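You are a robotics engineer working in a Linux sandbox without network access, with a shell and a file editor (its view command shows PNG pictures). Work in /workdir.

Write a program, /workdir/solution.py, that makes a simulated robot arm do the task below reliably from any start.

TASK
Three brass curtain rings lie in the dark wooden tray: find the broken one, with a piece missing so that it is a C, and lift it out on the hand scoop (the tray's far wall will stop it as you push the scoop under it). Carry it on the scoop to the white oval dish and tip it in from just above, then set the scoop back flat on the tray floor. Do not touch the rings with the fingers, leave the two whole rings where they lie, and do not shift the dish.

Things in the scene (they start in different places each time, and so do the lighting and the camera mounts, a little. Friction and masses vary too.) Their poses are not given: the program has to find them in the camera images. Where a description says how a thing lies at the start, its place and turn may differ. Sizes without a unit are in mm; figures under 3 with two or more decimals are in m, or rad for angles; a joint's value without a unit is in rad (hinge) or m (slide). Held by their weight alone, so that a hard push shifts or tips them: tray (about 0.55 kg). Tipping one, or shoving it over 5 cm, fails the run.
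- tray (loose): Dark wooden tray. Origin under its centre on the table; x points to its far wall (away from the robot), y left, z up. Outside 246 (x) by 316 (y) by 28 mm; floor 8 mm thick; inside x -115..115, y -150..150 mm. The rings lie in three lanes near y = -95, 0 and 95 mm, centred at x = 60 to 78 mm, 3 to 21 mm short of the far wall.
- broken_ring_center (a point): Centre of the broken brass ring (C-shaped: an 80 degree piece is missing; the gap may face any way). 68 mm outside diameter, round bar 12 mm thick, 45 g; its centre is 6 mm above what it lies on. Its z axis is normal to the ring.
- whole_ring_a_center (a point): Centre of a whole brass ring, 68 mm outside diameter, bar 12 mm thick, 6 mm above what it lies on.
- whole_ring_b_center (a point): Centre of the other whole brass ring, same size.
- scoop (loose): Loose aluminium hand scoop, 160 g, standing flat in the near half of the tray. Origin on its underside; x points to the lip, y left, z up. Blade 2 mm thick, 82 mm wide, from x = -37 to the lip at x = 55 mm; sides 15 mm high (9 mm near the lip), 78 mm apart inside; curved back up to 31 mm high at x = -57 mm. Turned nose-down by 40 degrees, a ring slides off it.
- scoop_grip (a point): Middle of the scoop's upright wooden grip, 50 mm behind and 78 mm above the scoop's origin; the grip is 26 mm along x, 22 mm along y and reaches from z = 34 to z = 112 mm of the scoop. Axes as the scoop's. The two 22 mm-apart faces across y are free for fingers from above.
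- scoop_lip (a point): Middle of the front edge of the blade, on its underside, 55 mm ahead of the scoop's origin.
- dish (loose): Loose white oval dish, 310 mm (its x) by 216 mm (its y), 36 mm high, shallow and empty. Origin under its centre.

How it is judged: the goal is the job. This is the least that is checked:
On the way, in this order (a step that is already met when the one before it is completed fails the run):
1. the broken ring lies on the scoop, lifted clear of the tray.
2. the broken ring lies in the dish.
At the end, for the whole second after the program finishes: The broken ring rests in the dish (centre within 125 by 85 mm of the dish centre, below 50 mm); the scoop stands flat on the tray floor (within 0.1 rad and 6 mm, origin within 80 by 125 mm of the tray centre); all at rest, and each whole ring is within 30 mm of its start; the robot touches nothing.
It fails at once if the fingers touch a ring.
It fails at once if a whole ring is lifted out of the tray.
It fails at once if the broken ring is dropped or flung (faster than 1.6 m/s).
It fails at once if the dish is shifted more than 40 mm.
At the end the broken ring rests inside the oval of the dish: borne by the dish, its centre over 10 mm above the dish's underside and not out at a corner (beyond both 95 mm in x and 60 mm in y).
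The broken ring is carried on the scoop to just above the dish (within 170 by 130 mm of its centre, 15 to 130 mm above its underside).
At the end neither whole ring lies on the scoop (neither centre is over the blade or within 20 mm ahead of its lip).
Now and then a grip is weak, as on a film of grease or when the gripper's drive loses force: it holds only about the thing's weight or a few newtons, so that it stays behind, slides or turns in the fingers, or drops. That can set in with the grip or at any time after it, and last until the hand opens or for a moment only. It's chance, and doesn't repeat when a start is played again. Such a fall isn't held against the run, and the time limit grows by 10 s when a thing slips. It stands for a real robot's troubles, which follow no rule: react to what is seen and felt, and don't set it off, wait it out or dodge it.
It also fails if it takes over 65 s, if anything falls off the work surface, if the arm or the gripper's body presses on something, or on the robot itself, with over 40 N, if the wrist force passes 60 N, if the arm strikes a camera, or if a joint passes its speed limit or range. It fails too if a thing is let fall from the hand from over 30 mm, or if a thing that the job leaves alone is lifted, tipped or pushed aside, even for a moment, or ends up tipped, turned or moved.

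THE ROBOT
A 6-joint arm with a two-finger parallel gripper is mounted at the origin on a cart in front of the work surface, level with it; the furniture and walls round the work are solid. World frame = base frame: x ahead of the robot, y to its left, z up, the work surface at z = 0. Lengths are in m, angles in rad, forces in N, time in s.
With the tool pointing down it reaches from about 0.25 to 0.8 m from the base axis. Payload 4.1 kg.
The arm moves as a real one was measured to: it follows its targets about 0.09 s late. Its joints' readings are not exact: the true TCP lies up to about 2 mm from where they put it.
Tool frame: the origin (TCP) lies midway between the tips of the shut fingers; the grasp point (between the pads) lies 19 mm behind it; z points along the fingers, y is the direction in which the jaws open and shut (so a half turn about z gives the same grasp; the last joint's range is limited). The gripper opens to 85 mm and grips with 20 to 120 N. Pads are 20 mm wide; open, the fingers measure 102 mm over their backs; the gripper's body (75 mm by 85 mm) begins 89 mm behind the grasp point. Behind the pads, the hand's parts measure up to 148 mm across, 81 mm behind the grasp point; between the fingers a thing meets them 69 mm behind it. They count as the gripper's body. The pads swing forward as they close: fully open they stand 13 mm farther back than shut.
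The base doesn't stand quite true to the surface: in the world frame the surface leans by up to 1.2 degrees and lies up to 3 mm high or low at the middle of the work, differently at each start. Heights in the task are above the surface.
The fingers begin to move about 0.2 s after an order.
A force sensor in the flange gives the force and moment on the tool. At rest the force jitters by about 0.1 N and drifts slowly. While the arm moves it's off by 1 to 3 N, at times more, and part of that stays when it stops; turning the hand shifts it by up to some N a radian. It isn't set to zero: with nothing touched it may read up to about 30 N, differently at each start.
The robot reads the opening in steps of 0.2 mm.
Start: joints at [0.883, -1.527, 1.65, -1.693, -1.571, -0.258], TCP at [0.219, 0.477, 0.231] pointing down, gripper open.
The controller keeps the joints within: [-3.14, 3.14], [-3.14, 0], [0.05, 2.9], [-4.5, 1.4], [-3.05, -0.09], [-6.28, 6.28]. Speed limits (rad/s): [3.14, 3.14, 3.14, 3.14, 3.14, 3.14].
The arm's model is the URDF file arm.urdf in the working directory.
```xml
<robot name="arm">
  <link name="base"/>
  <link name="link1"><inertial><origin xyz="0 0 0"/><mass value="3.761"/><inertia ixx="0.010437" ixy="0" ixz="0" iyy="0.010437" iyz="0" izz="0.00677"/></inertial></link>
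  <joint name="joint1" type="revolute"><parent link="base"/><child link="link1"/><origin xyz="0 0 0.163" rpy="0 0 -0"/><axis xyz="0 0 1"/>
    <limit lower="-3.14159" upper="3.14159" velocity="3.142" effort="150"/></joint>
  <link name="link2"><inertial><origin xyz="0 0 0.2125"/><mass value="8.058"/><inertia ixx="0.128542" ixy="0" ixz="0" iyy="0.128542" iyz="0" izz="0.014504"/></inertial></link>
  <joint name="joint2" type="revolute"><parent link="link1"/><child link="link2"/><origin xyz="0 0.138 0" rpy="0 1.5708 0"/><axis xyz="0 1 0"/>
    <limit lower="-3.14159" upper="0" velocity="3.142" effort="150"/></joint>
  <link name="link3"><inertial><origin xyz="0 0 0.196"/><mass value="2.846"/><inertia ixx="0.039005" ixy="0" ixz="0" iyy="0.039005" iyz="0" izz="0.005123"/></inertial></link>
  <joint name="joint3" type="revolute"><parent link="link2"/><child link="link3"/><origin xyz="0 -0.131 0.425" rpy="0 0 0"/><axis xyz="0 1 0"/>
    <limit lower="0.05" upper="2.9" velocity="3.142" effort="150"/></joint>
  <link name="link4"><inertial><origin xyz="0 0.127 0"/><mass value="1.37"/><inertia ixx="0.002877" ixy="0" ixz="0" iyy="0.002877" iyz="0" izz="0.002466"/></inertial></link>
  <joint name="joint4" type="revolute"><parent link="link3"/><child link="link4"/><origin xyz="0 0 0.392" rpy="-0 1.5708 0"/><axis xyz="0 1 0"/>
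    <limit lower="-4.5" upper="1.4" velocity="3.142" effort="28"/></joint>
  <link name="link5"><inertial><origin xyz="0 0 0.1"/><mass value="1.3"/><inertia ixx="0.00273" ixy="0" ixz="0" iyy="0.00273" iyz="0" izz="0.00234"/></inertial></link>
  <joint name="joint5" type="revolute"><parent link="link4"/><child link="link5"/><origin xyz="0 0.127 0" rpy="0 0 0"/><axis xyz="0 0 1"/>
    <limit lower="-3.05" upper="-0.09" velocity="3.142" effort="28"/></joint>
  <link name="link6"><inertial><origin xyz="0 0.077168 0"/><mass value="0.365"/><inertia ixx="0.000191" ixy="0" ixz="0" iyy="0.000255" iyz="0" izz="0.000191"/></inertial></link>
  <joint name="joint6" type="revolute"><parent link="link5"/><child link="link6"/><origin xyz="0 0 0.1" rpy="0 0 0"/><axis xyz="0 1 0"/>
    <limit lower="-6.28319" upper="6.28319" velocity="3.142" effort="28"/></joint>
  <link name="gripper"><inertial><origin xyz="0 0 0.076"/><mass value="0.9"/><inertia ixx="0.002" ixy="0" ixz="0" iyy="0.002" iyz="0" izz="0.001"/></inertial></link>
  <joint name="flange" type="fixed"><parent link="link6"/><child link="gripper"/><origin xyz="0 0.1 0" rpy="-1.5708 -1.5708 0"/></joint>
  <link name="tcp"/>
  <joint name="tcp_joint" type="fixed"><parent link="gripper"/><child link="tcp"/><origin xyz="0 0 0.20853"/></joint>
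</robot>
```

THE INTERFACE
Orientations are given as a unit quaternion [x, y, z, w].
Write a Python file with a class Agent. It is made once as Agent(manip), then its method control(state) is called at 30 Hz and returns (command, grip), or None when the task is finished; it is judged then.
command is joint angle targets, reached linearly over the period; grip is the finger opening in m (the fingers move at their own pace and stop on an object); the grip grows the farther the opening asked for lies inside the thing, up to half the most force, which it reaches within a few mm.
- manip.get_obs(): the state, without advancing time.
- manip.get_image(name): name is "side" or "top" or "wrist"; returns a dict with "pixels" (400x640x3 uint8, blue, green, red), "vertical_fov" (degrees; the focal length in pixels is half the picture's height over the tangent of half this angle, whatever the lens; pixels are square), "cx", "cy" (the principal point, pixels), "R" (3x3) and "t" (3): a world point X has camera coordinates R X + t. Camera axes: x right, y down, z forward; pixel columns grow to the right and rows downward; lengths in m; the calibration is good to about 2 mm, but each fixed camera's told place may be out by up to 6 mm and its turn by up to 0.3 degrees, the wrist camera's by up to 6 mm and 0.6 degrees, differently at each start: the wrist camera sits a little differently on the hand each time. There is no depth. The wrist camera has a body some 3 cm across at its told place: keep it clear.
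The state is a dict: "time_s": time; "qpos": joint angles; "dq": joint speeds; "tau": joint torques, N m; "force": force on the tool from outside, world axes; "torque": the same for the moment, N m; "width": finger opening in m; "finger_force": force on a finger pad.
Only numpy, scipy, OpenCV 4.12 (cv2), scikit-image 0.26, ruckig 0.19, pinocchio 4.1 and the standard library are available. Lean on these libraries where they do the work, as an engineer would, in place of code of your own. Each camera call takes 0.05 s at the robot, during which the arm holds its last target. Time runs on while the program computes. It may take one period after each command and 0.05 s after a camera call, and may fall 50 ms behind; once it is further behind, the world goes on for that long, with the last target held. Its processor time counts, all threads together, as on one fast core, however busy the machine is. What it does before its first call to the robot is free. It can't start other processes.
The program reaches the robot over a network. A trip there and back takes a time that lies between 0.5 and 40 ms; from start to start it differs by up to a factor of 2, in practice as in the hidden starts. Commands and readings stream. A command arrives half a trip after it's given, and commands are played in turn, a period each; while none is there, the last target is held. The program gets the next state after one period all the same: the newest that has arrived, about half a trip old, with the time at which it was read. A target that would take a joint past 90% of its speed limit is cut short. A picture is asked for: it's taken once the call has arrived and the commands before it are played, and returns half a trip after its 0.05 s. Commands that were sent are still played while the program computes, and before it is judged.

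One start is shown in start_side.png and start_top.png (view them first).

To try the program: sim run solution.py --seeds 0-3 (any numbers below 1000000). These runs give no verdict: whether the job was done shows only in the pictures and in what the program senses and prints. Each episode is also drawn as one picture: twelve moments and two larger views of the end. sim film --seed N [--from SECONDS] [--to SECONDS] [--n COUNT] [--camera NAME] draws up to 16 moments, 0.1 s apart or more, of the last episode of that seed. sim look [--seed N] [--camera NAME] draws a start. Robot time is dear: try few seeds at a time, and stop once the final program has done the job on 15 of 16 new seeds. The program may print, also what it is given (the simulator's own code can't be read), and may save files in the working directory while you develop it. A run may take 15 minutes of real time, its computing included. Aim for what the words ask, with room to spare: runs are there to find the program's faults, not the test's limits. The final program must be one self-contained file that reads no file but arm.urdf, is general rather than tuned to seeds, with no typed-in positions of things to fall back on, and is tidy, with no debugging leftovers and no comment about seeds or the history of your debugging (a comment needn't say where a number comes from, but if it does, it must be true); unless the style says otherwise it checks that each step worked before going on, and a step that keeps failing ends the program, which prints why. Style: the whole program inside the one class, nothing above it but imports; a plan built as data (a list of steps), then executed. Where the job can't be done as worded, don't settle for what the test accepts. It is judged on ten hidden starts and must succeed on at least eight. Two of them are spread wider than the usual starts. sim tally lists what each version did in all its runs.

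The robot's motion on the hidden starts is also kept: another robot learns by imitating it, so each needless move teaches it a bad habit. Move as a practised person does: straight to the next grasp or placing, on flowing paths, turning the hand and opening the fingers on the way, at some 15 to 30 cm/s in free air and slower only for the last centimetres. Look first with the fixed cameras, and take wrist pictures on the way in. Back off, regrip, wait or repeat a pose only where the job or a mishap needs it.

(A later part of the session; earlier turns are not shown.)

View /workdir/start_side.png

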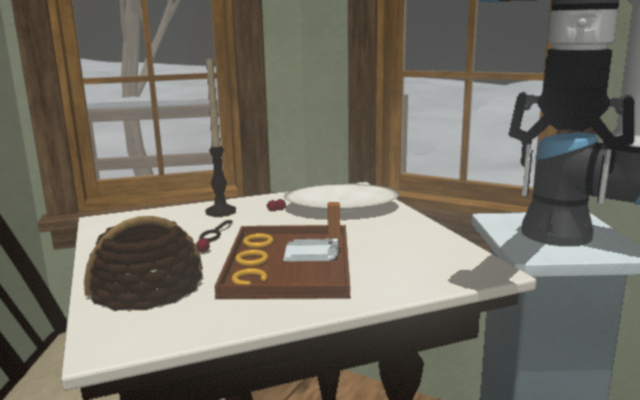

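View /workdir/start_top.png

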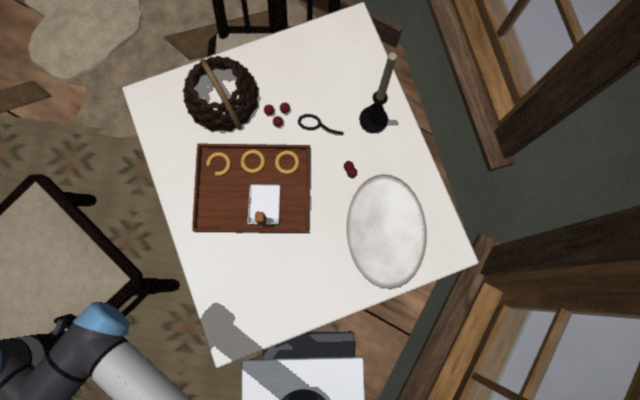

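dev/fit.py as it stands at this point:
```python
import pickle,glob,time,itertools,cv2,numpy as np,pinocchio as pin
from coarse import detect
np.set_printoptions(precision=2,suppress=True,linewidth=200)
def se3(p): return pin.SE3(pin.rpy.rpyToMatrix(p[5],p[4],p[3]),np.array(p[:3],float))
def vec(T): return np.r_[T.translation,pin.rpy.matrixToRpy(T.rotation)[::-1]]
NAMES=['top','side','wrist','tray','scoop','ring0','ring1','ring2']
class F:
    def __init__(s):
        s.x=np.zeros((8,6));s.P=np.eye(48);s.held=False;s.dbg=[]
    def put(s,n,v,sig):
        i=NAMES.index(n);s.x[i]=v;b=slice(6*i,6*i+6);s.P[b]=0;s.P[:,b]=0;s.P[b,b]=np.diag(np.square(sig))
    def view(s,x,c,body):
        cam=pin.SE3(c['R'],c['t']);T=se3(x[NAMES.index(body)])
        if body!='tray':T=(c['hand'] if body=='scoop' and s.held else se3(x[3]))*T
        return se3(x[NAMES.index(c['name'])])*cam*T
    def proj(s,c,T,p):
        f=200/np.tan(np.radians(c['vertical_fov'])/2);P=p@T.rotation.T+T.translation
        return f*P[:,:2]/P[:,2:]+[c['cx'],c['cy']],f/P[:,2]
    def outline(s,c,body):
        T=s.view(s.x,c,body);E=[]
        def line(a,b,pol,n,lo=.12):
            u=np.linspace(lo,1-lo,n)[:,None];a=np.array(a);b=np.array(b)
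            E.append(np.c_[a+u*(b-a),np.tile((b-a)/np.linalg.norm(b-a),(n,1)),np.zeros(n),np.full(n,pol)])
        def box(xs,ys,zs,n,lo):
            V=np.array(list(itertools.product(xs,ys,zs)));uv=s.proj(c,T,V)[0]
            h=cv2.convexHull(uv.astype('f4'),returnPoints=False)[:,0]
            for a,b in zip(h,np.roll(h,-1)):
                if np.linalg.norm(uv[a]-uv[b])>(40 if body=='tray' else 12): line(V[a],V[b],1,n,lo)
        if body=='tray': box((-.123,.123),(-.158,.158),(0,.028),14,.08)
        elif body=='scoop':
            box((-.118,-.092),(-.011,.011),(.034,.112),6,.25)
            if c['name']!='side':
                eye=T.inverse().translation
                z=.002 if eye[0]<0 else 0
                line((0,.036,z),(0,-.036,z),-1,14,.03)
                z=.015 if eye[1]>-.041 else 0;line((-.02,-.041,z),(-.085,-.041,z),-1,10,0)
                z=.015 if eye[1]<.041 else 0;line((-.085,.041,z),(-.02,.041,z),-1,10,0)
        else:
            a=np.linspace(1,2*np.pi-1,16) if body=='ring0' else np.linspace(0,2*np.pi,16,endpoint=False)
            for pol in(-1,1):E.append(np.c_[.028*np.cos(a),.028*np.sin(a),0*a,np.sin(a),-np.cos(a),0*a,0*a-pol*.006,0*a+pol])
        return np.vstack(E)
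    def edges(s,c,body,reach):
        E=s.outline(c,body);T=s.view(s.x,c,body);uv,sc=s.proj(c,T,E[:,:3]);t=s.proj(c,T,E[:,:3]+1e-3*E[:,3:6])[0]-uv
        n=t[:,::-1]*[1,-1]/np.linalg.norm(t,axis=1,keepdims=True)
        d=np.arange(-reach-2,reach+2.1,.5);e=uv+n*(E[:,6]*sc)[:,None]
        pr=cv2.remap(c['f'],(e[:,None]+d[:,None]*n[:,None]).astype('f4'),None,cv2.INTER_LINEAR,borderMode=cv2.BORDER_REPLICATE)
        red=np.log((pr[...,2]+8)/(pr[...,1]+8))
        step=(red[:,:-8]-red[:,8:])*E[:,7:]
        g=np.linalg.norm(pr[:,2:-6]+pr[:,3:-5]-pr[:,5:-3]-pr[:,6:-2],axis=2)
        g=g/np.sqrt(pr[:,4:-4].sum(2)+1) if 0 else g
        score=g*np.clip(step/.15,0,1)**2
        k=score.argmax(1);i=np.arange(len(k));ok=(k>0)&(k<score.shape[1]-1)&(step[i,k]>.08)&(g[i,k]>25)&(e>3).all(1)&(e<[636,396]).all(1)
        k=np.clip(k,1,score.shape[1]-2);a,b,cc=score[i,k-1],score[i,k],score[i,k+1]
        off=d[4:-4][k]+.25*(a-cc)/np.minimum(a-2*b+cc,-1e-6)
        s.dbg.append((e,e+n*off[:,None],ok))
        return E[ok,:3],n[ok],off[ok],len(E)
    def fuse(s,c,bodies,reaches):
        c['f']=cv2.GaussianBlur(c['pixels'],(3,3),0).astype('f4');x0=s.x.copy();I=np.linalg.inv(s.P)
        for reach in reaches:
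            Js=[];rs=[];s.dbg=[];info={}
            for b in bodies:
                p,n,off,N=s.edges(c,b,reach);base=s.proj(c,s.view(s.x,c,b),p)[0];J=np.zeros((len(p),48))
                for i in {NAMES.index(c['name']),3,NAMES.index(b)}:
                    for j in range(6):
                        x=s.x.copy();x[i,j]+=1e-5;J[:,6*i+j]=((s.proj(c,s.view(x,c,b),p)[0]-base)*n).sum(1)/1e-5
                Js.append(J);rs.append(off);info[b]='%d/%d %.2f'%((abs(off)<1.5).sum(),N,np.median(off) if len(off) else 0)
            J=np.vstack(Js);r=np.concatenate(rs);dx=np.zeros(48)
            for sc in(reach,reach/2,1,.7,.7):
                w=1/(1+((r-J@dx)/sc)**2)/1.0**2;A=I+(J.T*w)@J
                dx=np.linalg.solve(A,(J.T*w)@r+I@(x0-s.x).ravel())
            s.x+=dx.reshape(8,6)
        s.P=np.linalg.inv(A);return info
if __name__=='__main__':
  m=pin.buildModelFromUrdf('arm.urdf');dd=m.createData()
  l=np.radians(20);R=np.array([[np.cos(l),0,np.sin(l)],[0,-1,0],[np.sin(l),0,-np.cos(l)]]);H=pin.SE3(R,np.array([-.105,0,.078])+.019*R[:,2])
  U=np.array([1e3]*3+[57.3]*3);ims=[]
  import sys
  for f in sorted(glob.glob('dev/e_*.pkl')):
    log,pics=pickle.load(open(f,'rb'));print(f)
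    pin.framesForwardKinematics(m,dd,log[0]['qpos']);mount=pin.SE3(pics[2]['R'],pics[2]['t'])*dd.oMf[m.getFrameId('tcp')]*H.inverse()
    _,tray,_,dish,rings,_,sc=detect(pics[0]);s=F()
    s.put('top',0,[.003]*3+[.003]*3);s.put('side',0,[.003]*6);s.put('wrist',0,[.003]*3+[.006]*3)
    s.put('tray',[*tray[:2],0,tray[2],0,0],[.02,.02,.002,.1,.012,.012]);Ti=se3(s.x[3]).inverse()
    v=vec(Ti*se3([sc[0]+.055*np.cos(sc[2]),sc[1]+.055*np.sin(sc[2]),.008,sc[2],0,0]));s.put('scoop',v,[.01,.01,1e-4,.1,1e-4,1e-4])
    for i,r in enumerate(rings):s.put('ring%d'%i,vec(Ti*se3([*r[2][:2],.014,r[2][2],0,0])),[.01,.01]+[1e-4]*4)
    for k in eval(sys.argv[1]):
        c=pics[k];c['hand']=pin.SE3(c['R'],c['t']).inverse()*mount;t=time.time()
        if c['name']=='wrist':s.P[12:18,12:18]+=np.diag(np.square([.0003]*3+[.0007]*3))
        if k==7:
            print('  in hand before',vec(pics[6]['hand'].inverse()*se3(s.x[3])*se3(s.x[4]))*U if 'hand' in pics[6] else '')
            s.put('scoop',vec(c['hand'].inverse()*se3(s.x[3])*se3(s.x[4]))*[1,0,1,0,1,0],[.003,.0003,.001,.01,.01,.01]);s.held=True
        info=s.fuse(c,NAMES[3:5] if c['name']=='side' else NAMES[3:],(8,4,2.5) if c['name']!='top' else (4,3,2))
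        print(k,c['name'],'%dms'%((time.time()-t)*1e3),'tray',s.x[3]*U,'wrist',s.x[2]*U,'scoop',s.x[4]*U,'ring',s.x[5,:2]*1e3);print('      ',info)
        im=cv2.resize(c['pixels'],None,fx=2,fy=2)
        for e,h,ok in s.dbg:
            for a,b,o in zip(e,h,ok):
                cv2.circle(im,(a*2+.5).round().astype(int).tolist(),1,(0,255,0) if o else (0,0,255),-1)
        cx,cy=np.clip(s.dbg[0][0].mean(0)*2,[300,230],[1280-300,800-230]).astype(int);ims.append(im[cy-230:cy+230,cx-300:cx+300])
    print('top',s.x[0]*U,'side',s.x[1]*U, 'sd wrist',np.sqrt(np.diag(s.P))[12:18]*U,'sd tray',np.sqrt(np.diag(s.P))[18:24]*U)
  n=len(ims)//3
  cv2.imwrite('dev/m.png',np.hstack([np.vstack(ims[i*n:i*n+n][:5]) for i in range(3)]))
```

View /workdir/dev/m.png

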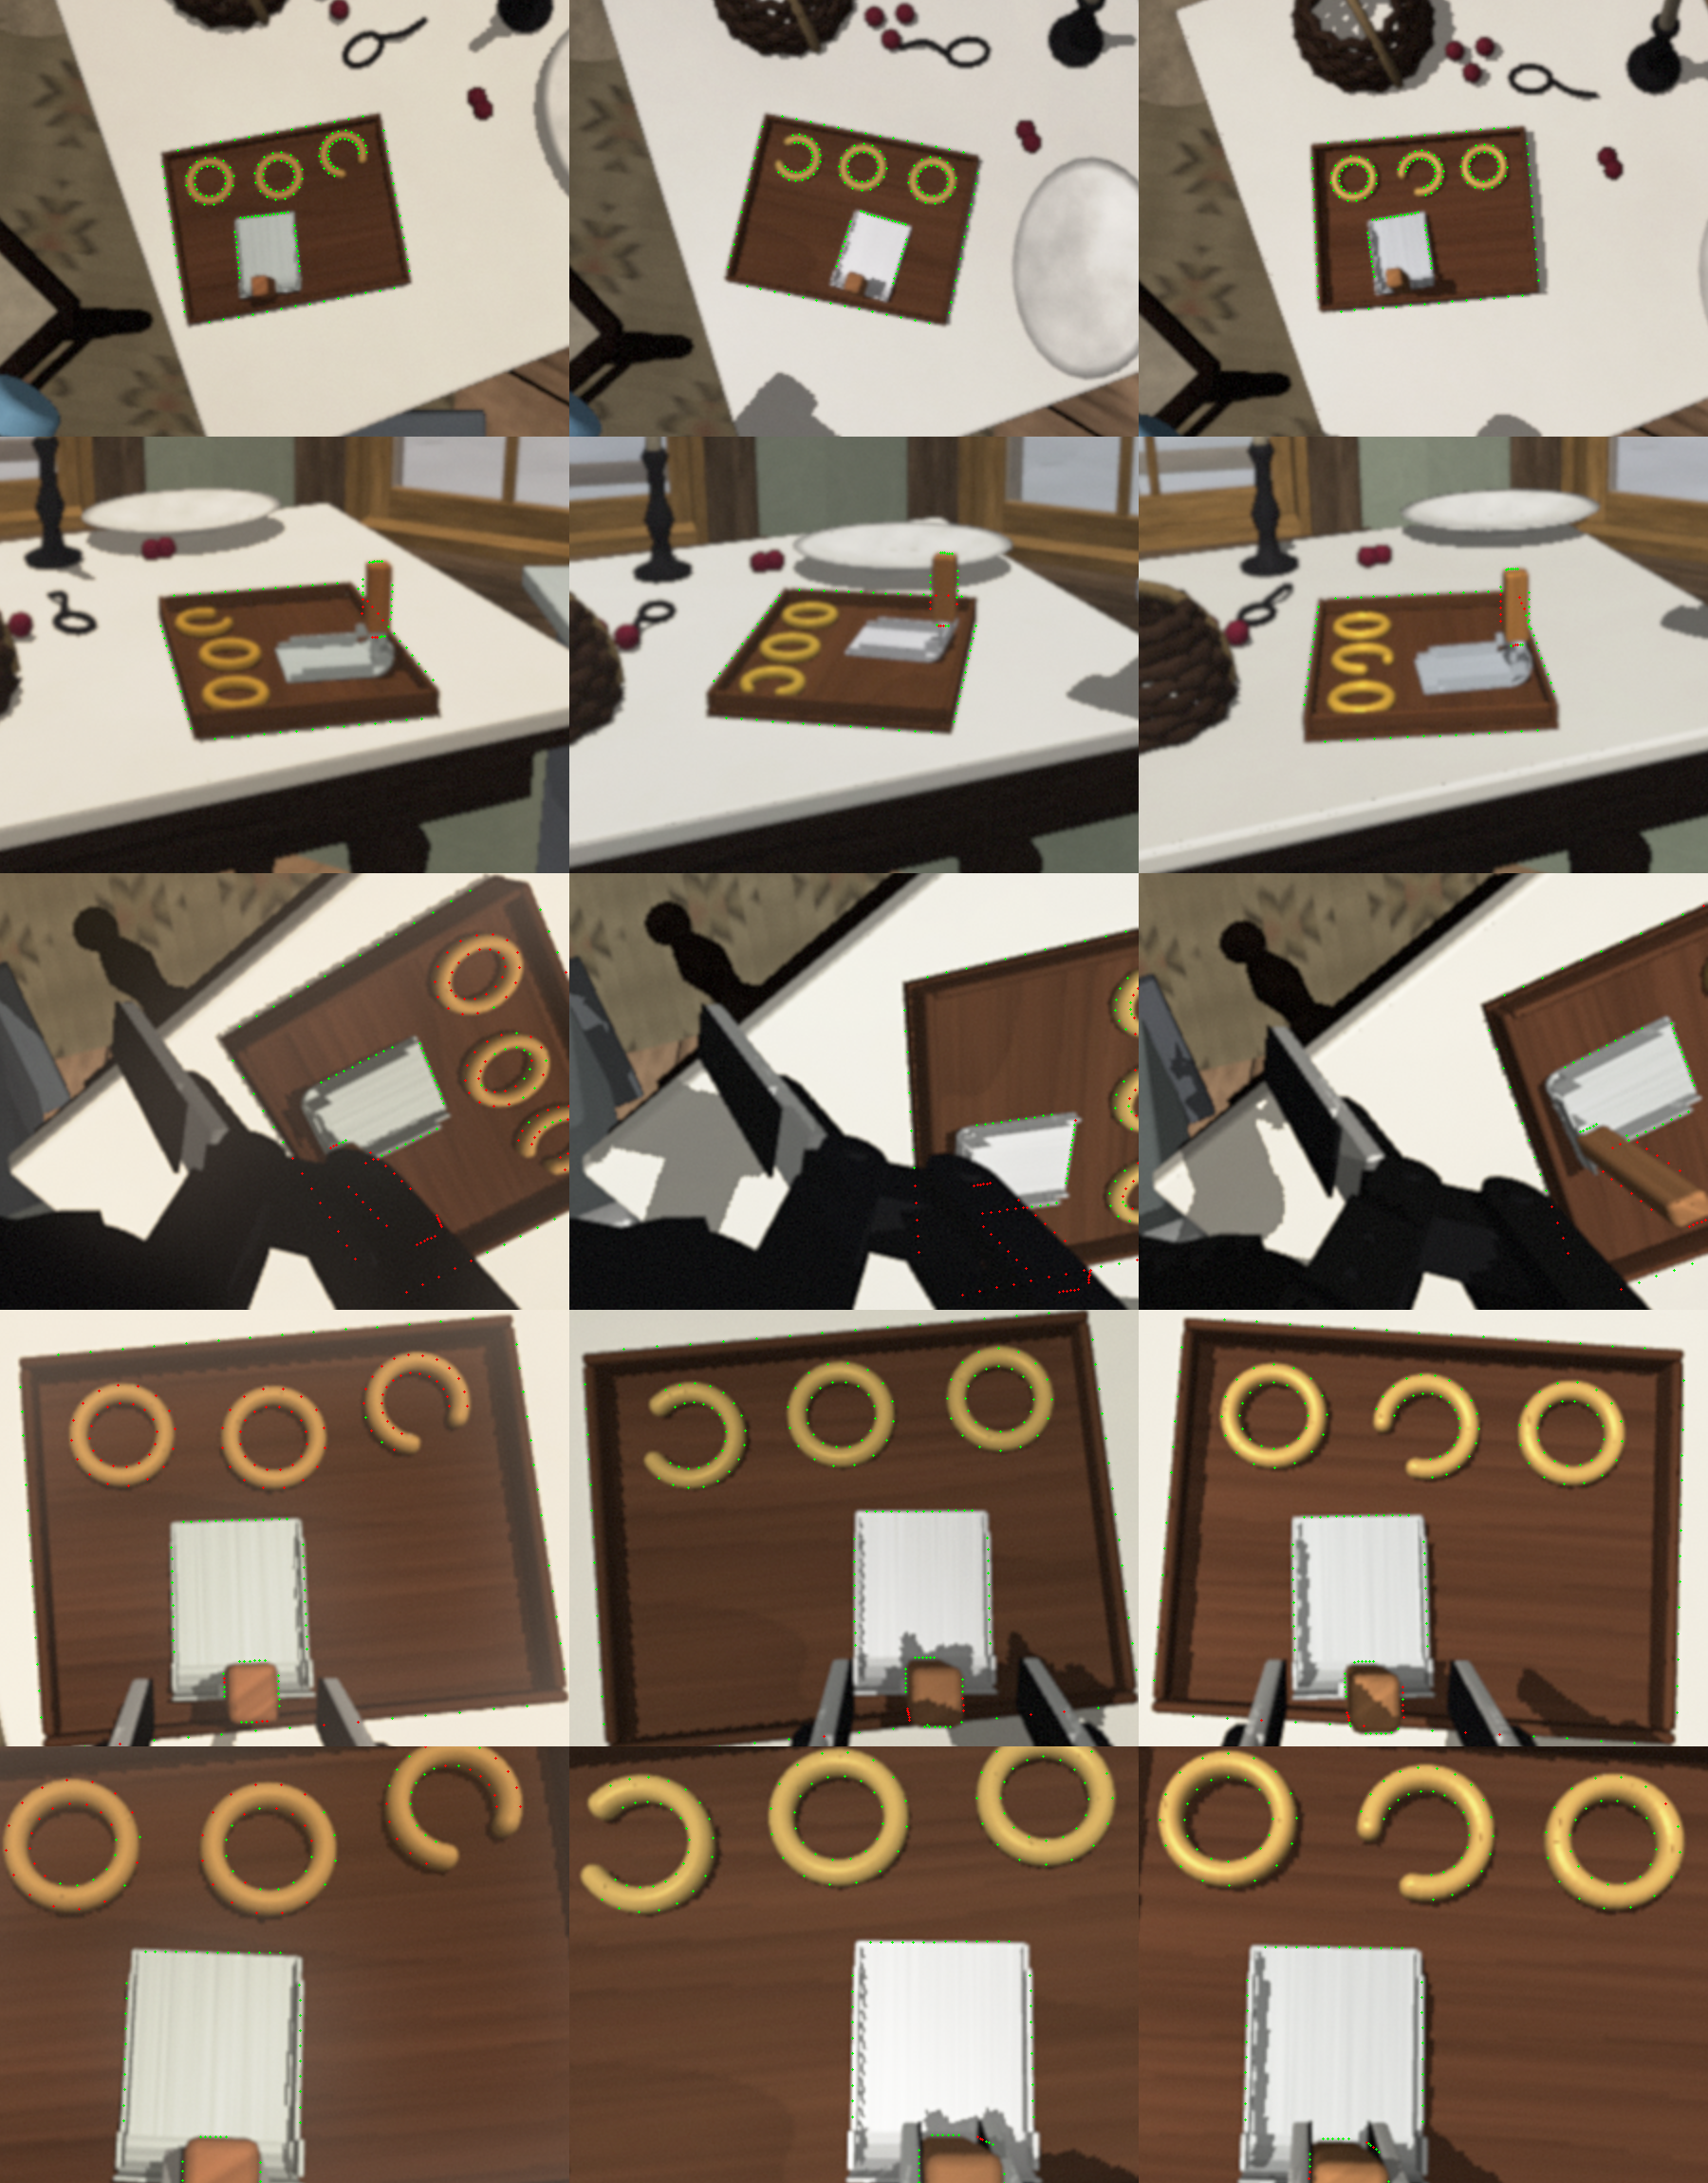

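```bash
cd /workdir; python - <<'E'
s=open('dev/fit.py').read()
s=s.replace("'ring2']","'ring2','lens']").replace("(8,6)","(9,6)").replace("reshape(8,6)","reshape(9,6)").replace("48","54")
s=s.replace("def proj(s,c,T,p):","def proj(s,c,T,p,x=None):\n        x=s.x if x is None else x")
s=s.replace("return f*P[:,:2]/P[:,2:]+","q=P[:,:2]/P[:,2:];q=q*(1+x[8,NAMES.index(c['name'])]*np.minimum((q*q).sum(1,keepdims=True),2))\n        return f*q+")
s=s.replace("3,NAMES.index(b)}","3,8,NAMES.index(b)}").replace("s.view(x,c,b),p)[0]-base","s.view(x,c,b),p,x)[0]-base")
s=s.replace("                Js.append(J)","                ci=3+NAMES.index(c['name']);J[:,48+ci]=s.sgn;off=off-s.sgn*s.x[8,ci]\n                Js.append(J)")
s=s.replace("        step=(red","        if body[:4]=='ring':red=-(pr[...,1]-pr[...,0])/150\n        step=(red")
s=s.replace("        return E[ok,:3]","        s.sgn=np.sign(pr[i,k+1].sum(1)-pr[i,k+7].sum(1))[ok]\n        return E[ok,:3]")
s=s.replace("    s.put('top',0","    s.put('lens',0,[.05,.05,.05,.3,.3,.3]);s.put('top',0").replace("s.x[5,:2]*1e3)","s.x[5,:2]*1e3,'lens',s.x[8]*[10,10,10,1,1,1])")
s=s.replace("NAMES[3:],","NAMES[3:8],")
open('dev/fit2.py','w').write(s)
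E
python dev/fit2.py "[0,1,2,3,4,5,6,7,10,11]" | grep -v '{'; echo; python dev/fit2.py "[0,1,2,5,7]" 
```

```text
dev/e_0.490.pkl
0 top 34ms tray [490.68 145.77  -0.98   9.46   0.07  -0.04] wrist [0. 0. 0. 0. 0. 0.] scoop [12.13 29.9   8.   -3.7   0.   -0.  ] ring [ 77.58 -95.82] lens [-0.57  0.    0.   -0.19  0.    0.  ]
1 side 16ms tray [492.74 142.68  -0.64   9.47   0.81   0.09] wrist [0. 0. 0. 0. 0. 0.] scoop [11.75 30.16  8.02 -3.04  0.    0.  ] ring [ 77.57 -95.78] lens [-0.62 -0.09  0.   -0.18  0.51  0.  ]
2 wrist 37ms tray [493.82 140.6   -0.65   9.55   1.    -0.06] wrist [ 1.    0.09  0.37 -0.12  0.08 -0.28] scoop [11.03 30.05  8.01 -3.03  0.   -0.  ] ring [ 77.43 -96.09] lens [-0.57 -0.08  0.03 -0.16  0.53 -0.29]
3 wrist 38ms tray [495.34 140.23  -0.33   9.77   0.48  -0.01] wrist [-1.11  0.75  0.21 -0.29  0.15 -0.27] scoop [11.03 29.47  8.02 -2.58  0.   -0.  ] ring [ 78.07 -97.29] lens [-0.77 -0.07 -0.03 -0.16  0.49 -0.19]
4 wrist 38ms tray [496.67 140.42  -0.39   9.84   0.41  -0.01] wrist [-2.02  1.92  0.73 -0.33  0.16 -0.23] scoop [11.01 28.72  8.01 -2.78 -0.   -0.  ] ring [ 78.11 -97.88] lens [-0.86 -0.08 -0.03 -0.17  0.49 -0.23]
5 wrist 36ms tray [496.74 140.41  -0.52   9.88   0.44  -0.05] wrist [-3.61  2.13  1.29 -0.27  0.42 -0.17] scoop [10.88 28.75  8.03 -2.94  0.   -0.  ] ring [ 77.9  -97.59] lens [-0.81 -0.08 -0.06 -0.17  0.51 -0.24]
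6 wrist 36ms tray [497.1  140.24  -0.45   9.88   0.42  -0.12] wrist [-2.92  2.59  1.07 -0.32  0.38 -0.12] scoop [10.75 28.67  8.05 -3.19  0.   -0.  ] ring [ 77.73 -97.53] lens [-0.8  -0.09 -0.05 -0.17  0.53 -0.22]
  in hand before [ 5.68 -4.44 -0.51  1.69  0.41 -0.15]
7 wrist 39ms tray [497.06 141.26  -1.88  10.07   0.4   -0.09] wrist [-2.21  2.32 -0.26 -0.17  0.44 -0.1 ] scoop [ 6.25 -0.05 -0.21 -0.96  0.49 -0.28] ring [ 77.66 -97.49] lens [-0.72 -0.09 -0.06 -0.17  0.55 -0.23]
10 wrist 37ms tray [496.59 140.96  -0.87   9.83   0.41  -0.06] wrist [-1.97  2.67  0.48 -0.46  0.25 -0.18] scoop [ 6.29 -0.26  0.58 -1.14  0.46 -0.36] ring [ 77.57 -97.29] lens [-0.76 -0.08 -0.04 -0.17  0.53 -0.22]
11 wrist 45ms tray [496.31 141.02  -0.75   9.76   0.4   -0.03] wrist [-1.73  2.33  0.49 -0.53  0.23 -0.22] scoop [ 6.1  -0.35  0.99 -1.35  0.59 -0.33] ring [ 77.53 -97.11] lens [-0.76 -0.07 -0.04 -0.17  0.52 -0.22]
top [-2.05  2.17  1.76  0.15 -0.11 -0.19] side [-0.   -0.77  1.15 -0.15  0.05  0.05] sd wrist [0.64 1.06 0.93 0.09 0.1  0.14] sd tray [0.81 0.44 0.9  0.1  0.14 0.11]
dev/e_0.538.pkl
0 top 35ms tray [538.72 106.2    0.1  -11.35   0.08   0.1 ] wrist [0. 0. 0. 0. 0. 0.] scoop [ 10.18 -38.54   8.    -5.23   0.    -0.  ] ring [ 70.99 102.41] lens [ 0.2   0.    0.   -0.18  0.    0.  ]
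1 side 15ms tray [535.67 106.96  -0.36 -11.14   0.55   0.75] wrist [0. 0. 0. 0. 0. 0.] scoop [  9.53 -37.94   8.01  -4.53   0.     0.  ] ring [ 70.89 102.18] lens [ 0.15 -0.06  0.   -0.17  0.42  0.  ]
2 wrist 32ms tray [536.52 107.6    0.15 -11.14   0.74   0.7 ] wrist [ 0.4  -0.39 -1.26 -0.11  0.07 -0.18] scoop [  8.72 -38.98   8.    -5.19   0.     0.  ] ring [ 70.61 101.63] lens [ 0.1  -0.08  0.04 -0.15  0.43  0.03]
3 wrist 36ms tray [534.3  108.64  -0.01 -11.04   0.47   0.86] wrist [ 1.27  1.16 -2.1  -0.28  0.2  -0.04] scoop [  9.28 -40.82   8.    -4.55   0.     0.  ] ring [71.44 99.61] lens [-0.38 -0.11 -0.01 -0.17  0.42  0.4 ]
4 wrist 34ms tray [535.35 108.84   0.25 -10.91   0.13   0.87] wrist [ 1.98  3.12 -2.91 -0.47  0.05  0.01] scoop [  9.22 -41.63   8.    -4.9    0.     0.  ] ring [71.57 99.17] lens [-0.49 -0.11 -0.02 -0.18  0.44  0.33]
5 wrist 35ms tray [535.49 108.85   0.3  -10.87   0.09   0.85] wrist [ 1.38  3.1  -3.11 -0.44  0.13  0.01] scoop [  9.15 -41.62   8.02  -5.07   0.    -0.  ] ring [71.55 99.25] lens [-0.47 -0.12 -0.04 -0.18  0.45  0.26]
6 wrist 30ms tray [535.59 108.62   0.38 -10.88   0.1    0.81] wrist [ 1.93  3.1  -3.23 -0.48  0.08  0.02] scoop [  9.11 -41.66   8.02  -5.18   0.    -0.  ] ring [71.49 99.29] lens [-0.47 -0.12 -0.03 -0.18  0.45  0.27]
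  in hand before [-4.52 -1.25 -0.17 -0.06  0.17  0.8 ]
7 wrist 25ms tray [535.66 108.7   -0.84 -10.83   0.07   0.84] wrist [ 2.05  3.02 -4.49 -0.44  0.09  0.  ] scoop [-4.61 -0.01  0.14 -0.5   0.76  0.3 ] ring [71.44 99.32] lens [-0.42 -0.12 -0.03 -0.19  0.45  0.27]
10 wrist 34ms tray [535.99 108.42  -1.21 -10.86   0.01   0.86] wrist [ 2.24  3.47 -5.08 -0.49  0.09 -0.02] scoop [-4.45 -0.05  0.23 -0.63  0.74  0.42] ring [71.42 99.22] lens [-0.42 -0.11 -0.04 -0.19  0.44  0.26]
11 wrist 35ms tray [536.08 108.33  -1.35 -10.84   0.01   0.84] wrist [ 2.3   3.47 -5.14 -0.46  0.08 -0.01] scoop [-4.26 -0.03  0.35 -0.64  0.7   0.44] ring [71.41 99.14] lens [-0.42 -0.11 -0.04 -0.19  0.44  0.26]
top [-0.5  -1.21 -0.36  0.1   0.    0.08] side [ 0.4   0.63  1.66 -0.15  0.08 -0.11] sd wrist [0.61 0.92 0.91 0.08 0.11 0.13] sd tray [0.72 0.4  0.89 0.09 0.12 0.11]
dev/e_0.586.pkl
0 top 35ms tray [587.6  134.62  -0.47   3.16   0.04   0.07] wrist [0. 0. 0. 0. 0. 0.] scoop [ 9.38 43.09  8.    4.51  0.   -0.  ] ring [69.7   2.56] lens [-0.06  0.    0.   -0.2   0.    0.  ]
1 side 15ms tray [587.93 134.77  -1.16   3.23  -0.23   0.95] wrist [0. 0. 0. 0. 0. 0.] scoop [ 8.54 43.53  8.01  4.97  0.    0.  ] ring [69.46  2.61] lens [-0.12 -0.1   0.   -0.18  0.35  0.  ]
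2 wrist 33ms tray [586.03 132.97  -0.09   3.22  -0.23   0.93] wrist [-0.66  2.52 -2.25  0.06  0.09 -0.21] scoop [ 8.22 41.9   8.03  5.22  0.   -0.  ] ring [69.29  2.02] lens [-0.33 -0.09 -0.02 -0.17  0.33  0.35]
3 wrist 40ms tray [580.89 131.95  -0.76   3.22  -0.4    0.82] wrist [ 2.51  3.06 -1.68 -0.02  0.34  0.07] scoop [ 7.94 41.63  8.02  5.54  0.    0.  ] ring [69.97  0.32] lens [-0.42 -0.07 -0.02 -0.15  0.36  0.33]
4 wrist 31ms tray [583.48 132.51  -1.31   3.33  -0.5    0.9 ] wrist [ 1.98  4.52 -0.24  0.02  0.27  0.09] scoop [ 8.16 40.81  8.02  5.35  0.   -0.  ] ring [70.02 -0.25] lens [-0.53 -0.07 -0.   -0.17  0.34  0.2 ]
5 wrist 34ms tray [584.25 133.1   -1.66   3.43  -0.4    0.87] wrist [0.86 5.95 0.17 0.08 0.4  0.18] scoop [ 8.11 40.78  8.04  5.16  0.   -0.  ] ring [69.89 -0.17] lens [-0.48 -0.1  -0.02 -0.17  0.36  0.14]
6 wrist 36ms tray [584.2  132.9   -1.65   3.46  -0.36   0.85] wrist [-0.1   5.83  0.09  0.07  0.54  0.22] scoop [ 7.98 40.69  8.05  4.93  0.   -0.  ] ring [69.72 -0.09] lens [-0.48 -0.1  -0.03 -0.17  0.37  0.14]
  in hand before [-4.66 -1.77 -0.91  1.38 -0.44  0.82]
7 wrist 38ms tray [584.16 133.34  -2.82   3.55  -0.4    0.87] wrist [ 0.17  5.39 -1.04  0.14  0.59  0.17] scoop [-4.66 -0.02 -0.65 -0.59  0.34 -0.04] ring [69.62 -0.05] lens [-0.43 -0.1  -0.03 -0.17  0.38  0.13]
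10 wrist 37ms tray [584.12 133.54  -2.73   3.55  -0.43   0.88] wrist [ 0.24  5.57 -0.9   0.13  0.61  0.13] scoop [-4.68 -0.02 -0.25 -0.74  0.49 -0.02] ring [69.52  0.  ] lens [-0.44 -0.09 -0.03 -0.17  0.38  0.13]
11 wrist 38ms tray [584.07 133.55  -3.12   3.56  -0.42   0.9 ] wrist [ 0.11  5.71 -1.31  0.13  0.63  0.14] scoop [-4.75 -0.02 -0.03 -0.77  0.51  0.04] ring [69.44  0.03] lens [-0.43 -0.09 -0.04 -0.18  0.37  0.11]
top [-1.17 -1.14 -0.52  0.11 -0.08  0.09] side [-2.52  1.23  0.76  0.05 -0.09 -0.14] sd wrist [0.71 1.13 0.88 0.11 0.12 0.15] sd tray [0.89 0.39 0.86 0.11 0.16 0.12]

dev/e_0.490.pkl
0 top 34ms tray [490.68 145.77  -0.98   9.46   0.07  -0.04] wrist [0. 0. 0. 0. 0. 0.] scoop [12.13 29.9   8.   -3.7   0.   -0.  ] ring [ 77.58 -95.82] lens [-0.57  0.    0.   -0.19  0.    0.  ]
       {'tray': '56/56 -0.12', 'scoop': '34/34 0.02', 'ring0': '32/32 -0.03', 'ring1': '32/32 -0.07', 'ring2': '32/32 0.03'}
1 side 20ms tray [492.74 142.68  -0.64   9.47   0.81   0.09] wrist [0. 0. 0. 0. 0. 0.] scoop [11.75 30.16  8.02 -3.04  0.    0.  ] ring [ 77.57 -95.78] lens [-0.62 -0.09  0.   -0.18  0.51  0.  ]
       {'tray': '52/56 -0.09', 'scoop': '18/24 -0.16'}
2 wrist 36ms tray [493.82 140.6   -0.65   9.55   1.    -0.06] wrist [ 1.    0.09  0.37 -0.12  0.08 -0.28] scoop [11.03 30.05  8.01 -3.03  0.   -0.  ] ring [ 77.43 -96.09] lens [-0.57 -0.08  0.03 -0.16  0.53 -0.29]
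       {'tray': '20/56 -0.14', 'scoop': '35/64 0.30', 'ring0': '9/32 -0.38', 'ring1': '31/32 -0.08', 'ring2': '29/32 -0.00'}
5 wrist 36ms tray [497.32 139.44  -0.68   9.82   0.57  -0.08] wrist [-2.22  2.36  1.6  -0.3   0.14 -0.18] scoop [10.77 29.72  8.04 -3.24  0.   -0.  ] ring [ 77.57 -96.87] lens [-0.67 -0.05  0.01 -0.16  0.51 -0.21]
       {'tray': '53/56 -0.27', 'scoop': '51/58 0.13', 'ring0': '32/32 0.21', 'ring1': '32/32 0.24', 'ring2': '32/32 0.26'}
  in hand before 
7 wrist 35ms tray [497.39 140.75  -2.25  10.09   0.5   -0.08] wrist [-1.31  2.16 -0.28 -0.1   0.2  -0.16] scoop [ 6.36 -0.09 -0.31 -0.91  0.46 -0.44] ring [ 77.65 -97.07] lens [-0.61 -0.06 -0.01 -0.17  0.54 -0.22]
       {'tray': '46/56 -0.18', 'scoop': '50/58 0.20', 'ring0': '29/32 0.26', 'ring1': '32/32 0.46', 'ring2': '32/32 0.34'}
top [-2.02  2.57  1.9   0.26 -0.11 -0.23] side [-0.02 -1.62  1.08 -0.1   0.11  0.08] sd wrist [0.92 1.24 1.08 0.12 0.16 0.16] sd tray [0.86 0.55 1.02 0.13 0.18 0.14]
dev/e_0.538.pkl
0 top 29ms tray [538.72 106.2    0.1  -11.35   0.08   0.1 ] wrist [0. 0. 0. 0. 0. 0.] scoop [ 10.18 -38.54   8.    -5.23   0.    -0.  ] ring [ 70.99 102.41] lens [ 0.2   0.    0.   -0.18  0.    0.  ]
       {'tray': '56/56 -0.15', 'scoop': '34/34 0.18', 'ring0': '32/32 -0.01', 'ring1': '32/32 -0.06', 'ring2': '32/32 -0.03'}
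1 side 13ms tray [535.67 106.96  -0.36 -11.14   0.55   0.75] wrist [0. 0. 0. 0. 0. 0.] scoop [  9.53 -37.94   8.01  -4.53   0.     0.  ] ring [ 70.89 102.18] lens [ 0.15 -0.06  0.   -0.17  0.42  0.  ]
       {'tray': '54/56 -0.07', 'scoop': '16/24 0.12'}
2 wrist 29ms tray [536.52 107.6    0.15 -11.14   0.74   0.7 ] wrist [ 0.4  -0.39 -1.26 -0.11  0.07 -0.18] scoop [  8.72 -38.98   8.    -5.19   0.     0.  ] ring [ 70.61 101.63] lens [ 0.1  -0.08  0.04 -0.15  0.43  0.03]
       {'tray': '20/56 -0.03', 'scoop': '27/64 -0.10', 'ring0': '6/32 0.39', 'ring1': '8/32 -0.38', 'ring2': '5/32 -0.50'}
5 wrist 33ms tray [535.39 108.11   0.3  -10.94   0.29   0.78] wrist [ 1.73  3.09 -2.75 -0.46  0.03  0.02] scoop [  9.12 -40.54   8.01  -5.02   0.    -0.  ] ring [ 71.23 100.14] lens [-0.32 -0.11 -0.   -0.18  0.44  0.09]
       {'tray': '53/56 -0.17', 'scoop': '55/64 0.20', 'ring0': '32/32 0.24', 'ring1': '32/32 0.25', 'ring2': '32/32 0.19'}
  in hand before 
7 wrist 36ms tray [535.85 108.34  -1.35 -10.81   0.17   0.8 ] wrist [ 2.46  3.09 -4.44 -0.41 -0.02 -0.01] scoop [-4.4  -0.02  0.24 -0.39  0.79  0.08] ring [71.31 99.91] lens [-0.3  -0.11 -0.   -0.19  0.44  0.13]
       {'tray': '50/56 -0.06', 'scoop': '65/70 0.05', 'ring0': '32/32 0.16', 'ring1': '32/32 0.04', 'ring2': '32/32 0.27'}
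top [-0.27 -1.19 -0.06  0.12  0.01  0.08] side [ 0.32  0.45  1.37 -0.09  0.08 -0.11] sd wrist [0.83 1.14 1.   0.11 0.14 0.16] sd tray [0.81 0.56 0.98 0.12 0.18 0.15]
dev/e_0.586.pkl
0 top 35ms tray [587.6  134.62  -0.47   3.16   0.04   0.07] wrist [0. 0. 0. 0. 0. 0.] scoop [ 9.38 43.09  8.    4.51  0.   -0.  ] ring [69.7   2.56] lens [-0.06  0.    0.   -0.2   0.    0.  ]
       {'tray': '56/56 -0.08', 'scoop': '34/34 0.43', 'ring0': '32/32 0.04', 'ring1': '32/32 0.08', 'ring2': '32/32 0.06'}
1 side 15ms tray [587.93 134.77  -1.16   3.23  -0.23   0.95] wrist [0. 0. 0. 0. 0. 0.] scoop [ 8.54 43.53  8.01  4.97  0.    0.  ] ring [69.46  2.61] lens [-0.12 -0.1   0.   -0.18  0.35  0.  ]
       {'tray': '52/56 -0.09', 'scoop': '13/24 0.09'}
2 wrist 31ms tray [586.03 132.97  -0.09   3.22  -0.23   0.93] wrist [-0.66  2.52 -2.25  0.06  0.09 -0.21] scoop [ 8.22 41.9   8.03  5.22  0.   -0.  ] ring [69.29  2.02] lens [-0.33 -0.09 -0.02 -0.17  0.33  0.35]
       {'tray': '24/56 0.16', 'scoop': '37/64 -0.00', 'ring0': '0/32 0.00', 'ring1': '0/32 0.00', 'ring2': '0/32 0.00'}
5 wrist 35ms tray [583.92 132.58  -1.33   3.31  -0.41   0.93] wrist [ 1.06  3.79  0.32 -0.09  0.35 -0.1 ] scoop [ 7.86 41.45  8.04  4.96  0.   -0.  ] ring [69.4   0.58] lens [-0.48 -0.06 -0.   -0.17  0.33  0.09]
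       {'tray': '52/56 -0.18', 'scoop': '54/64 0.11', 'ring0': '32/32 0.15', 'ring1': '32/32 0.38', 'ring2': '30/32 0.06'}
  in hand before 
7 wrist 35ms tray [584.1  133.02  -2.62   3.43  -0.49   0.88] wrist [ 1.16  3.91 -1.01  0.    0.4  -0.1 ] scoop [-4.94 -0.01 -0.19 -0.71  0.13 -0.18] ring [69.42  0.29] lens [-0.45 -0.07 -0.01 -0.18  0.36  0.08]
       {'tray': '52/56 -0.05', 'scoop': '59/70 0.07', 'ring0': '30/32 0.15', 'ring1': '32/32 0.28', 'ring2': '28/32 0.07'}
top [-1.3  -1.15  0.02  0.07 -0.09  0.09] side [-2.3   1.34  0.62  0.   -0.1  -0.17] sd wrist [0.92 1.28 1.02 0.11 0.16 0.17] sd tray [0.95 0.5  0.99 0.12 0.19 0.14]
```

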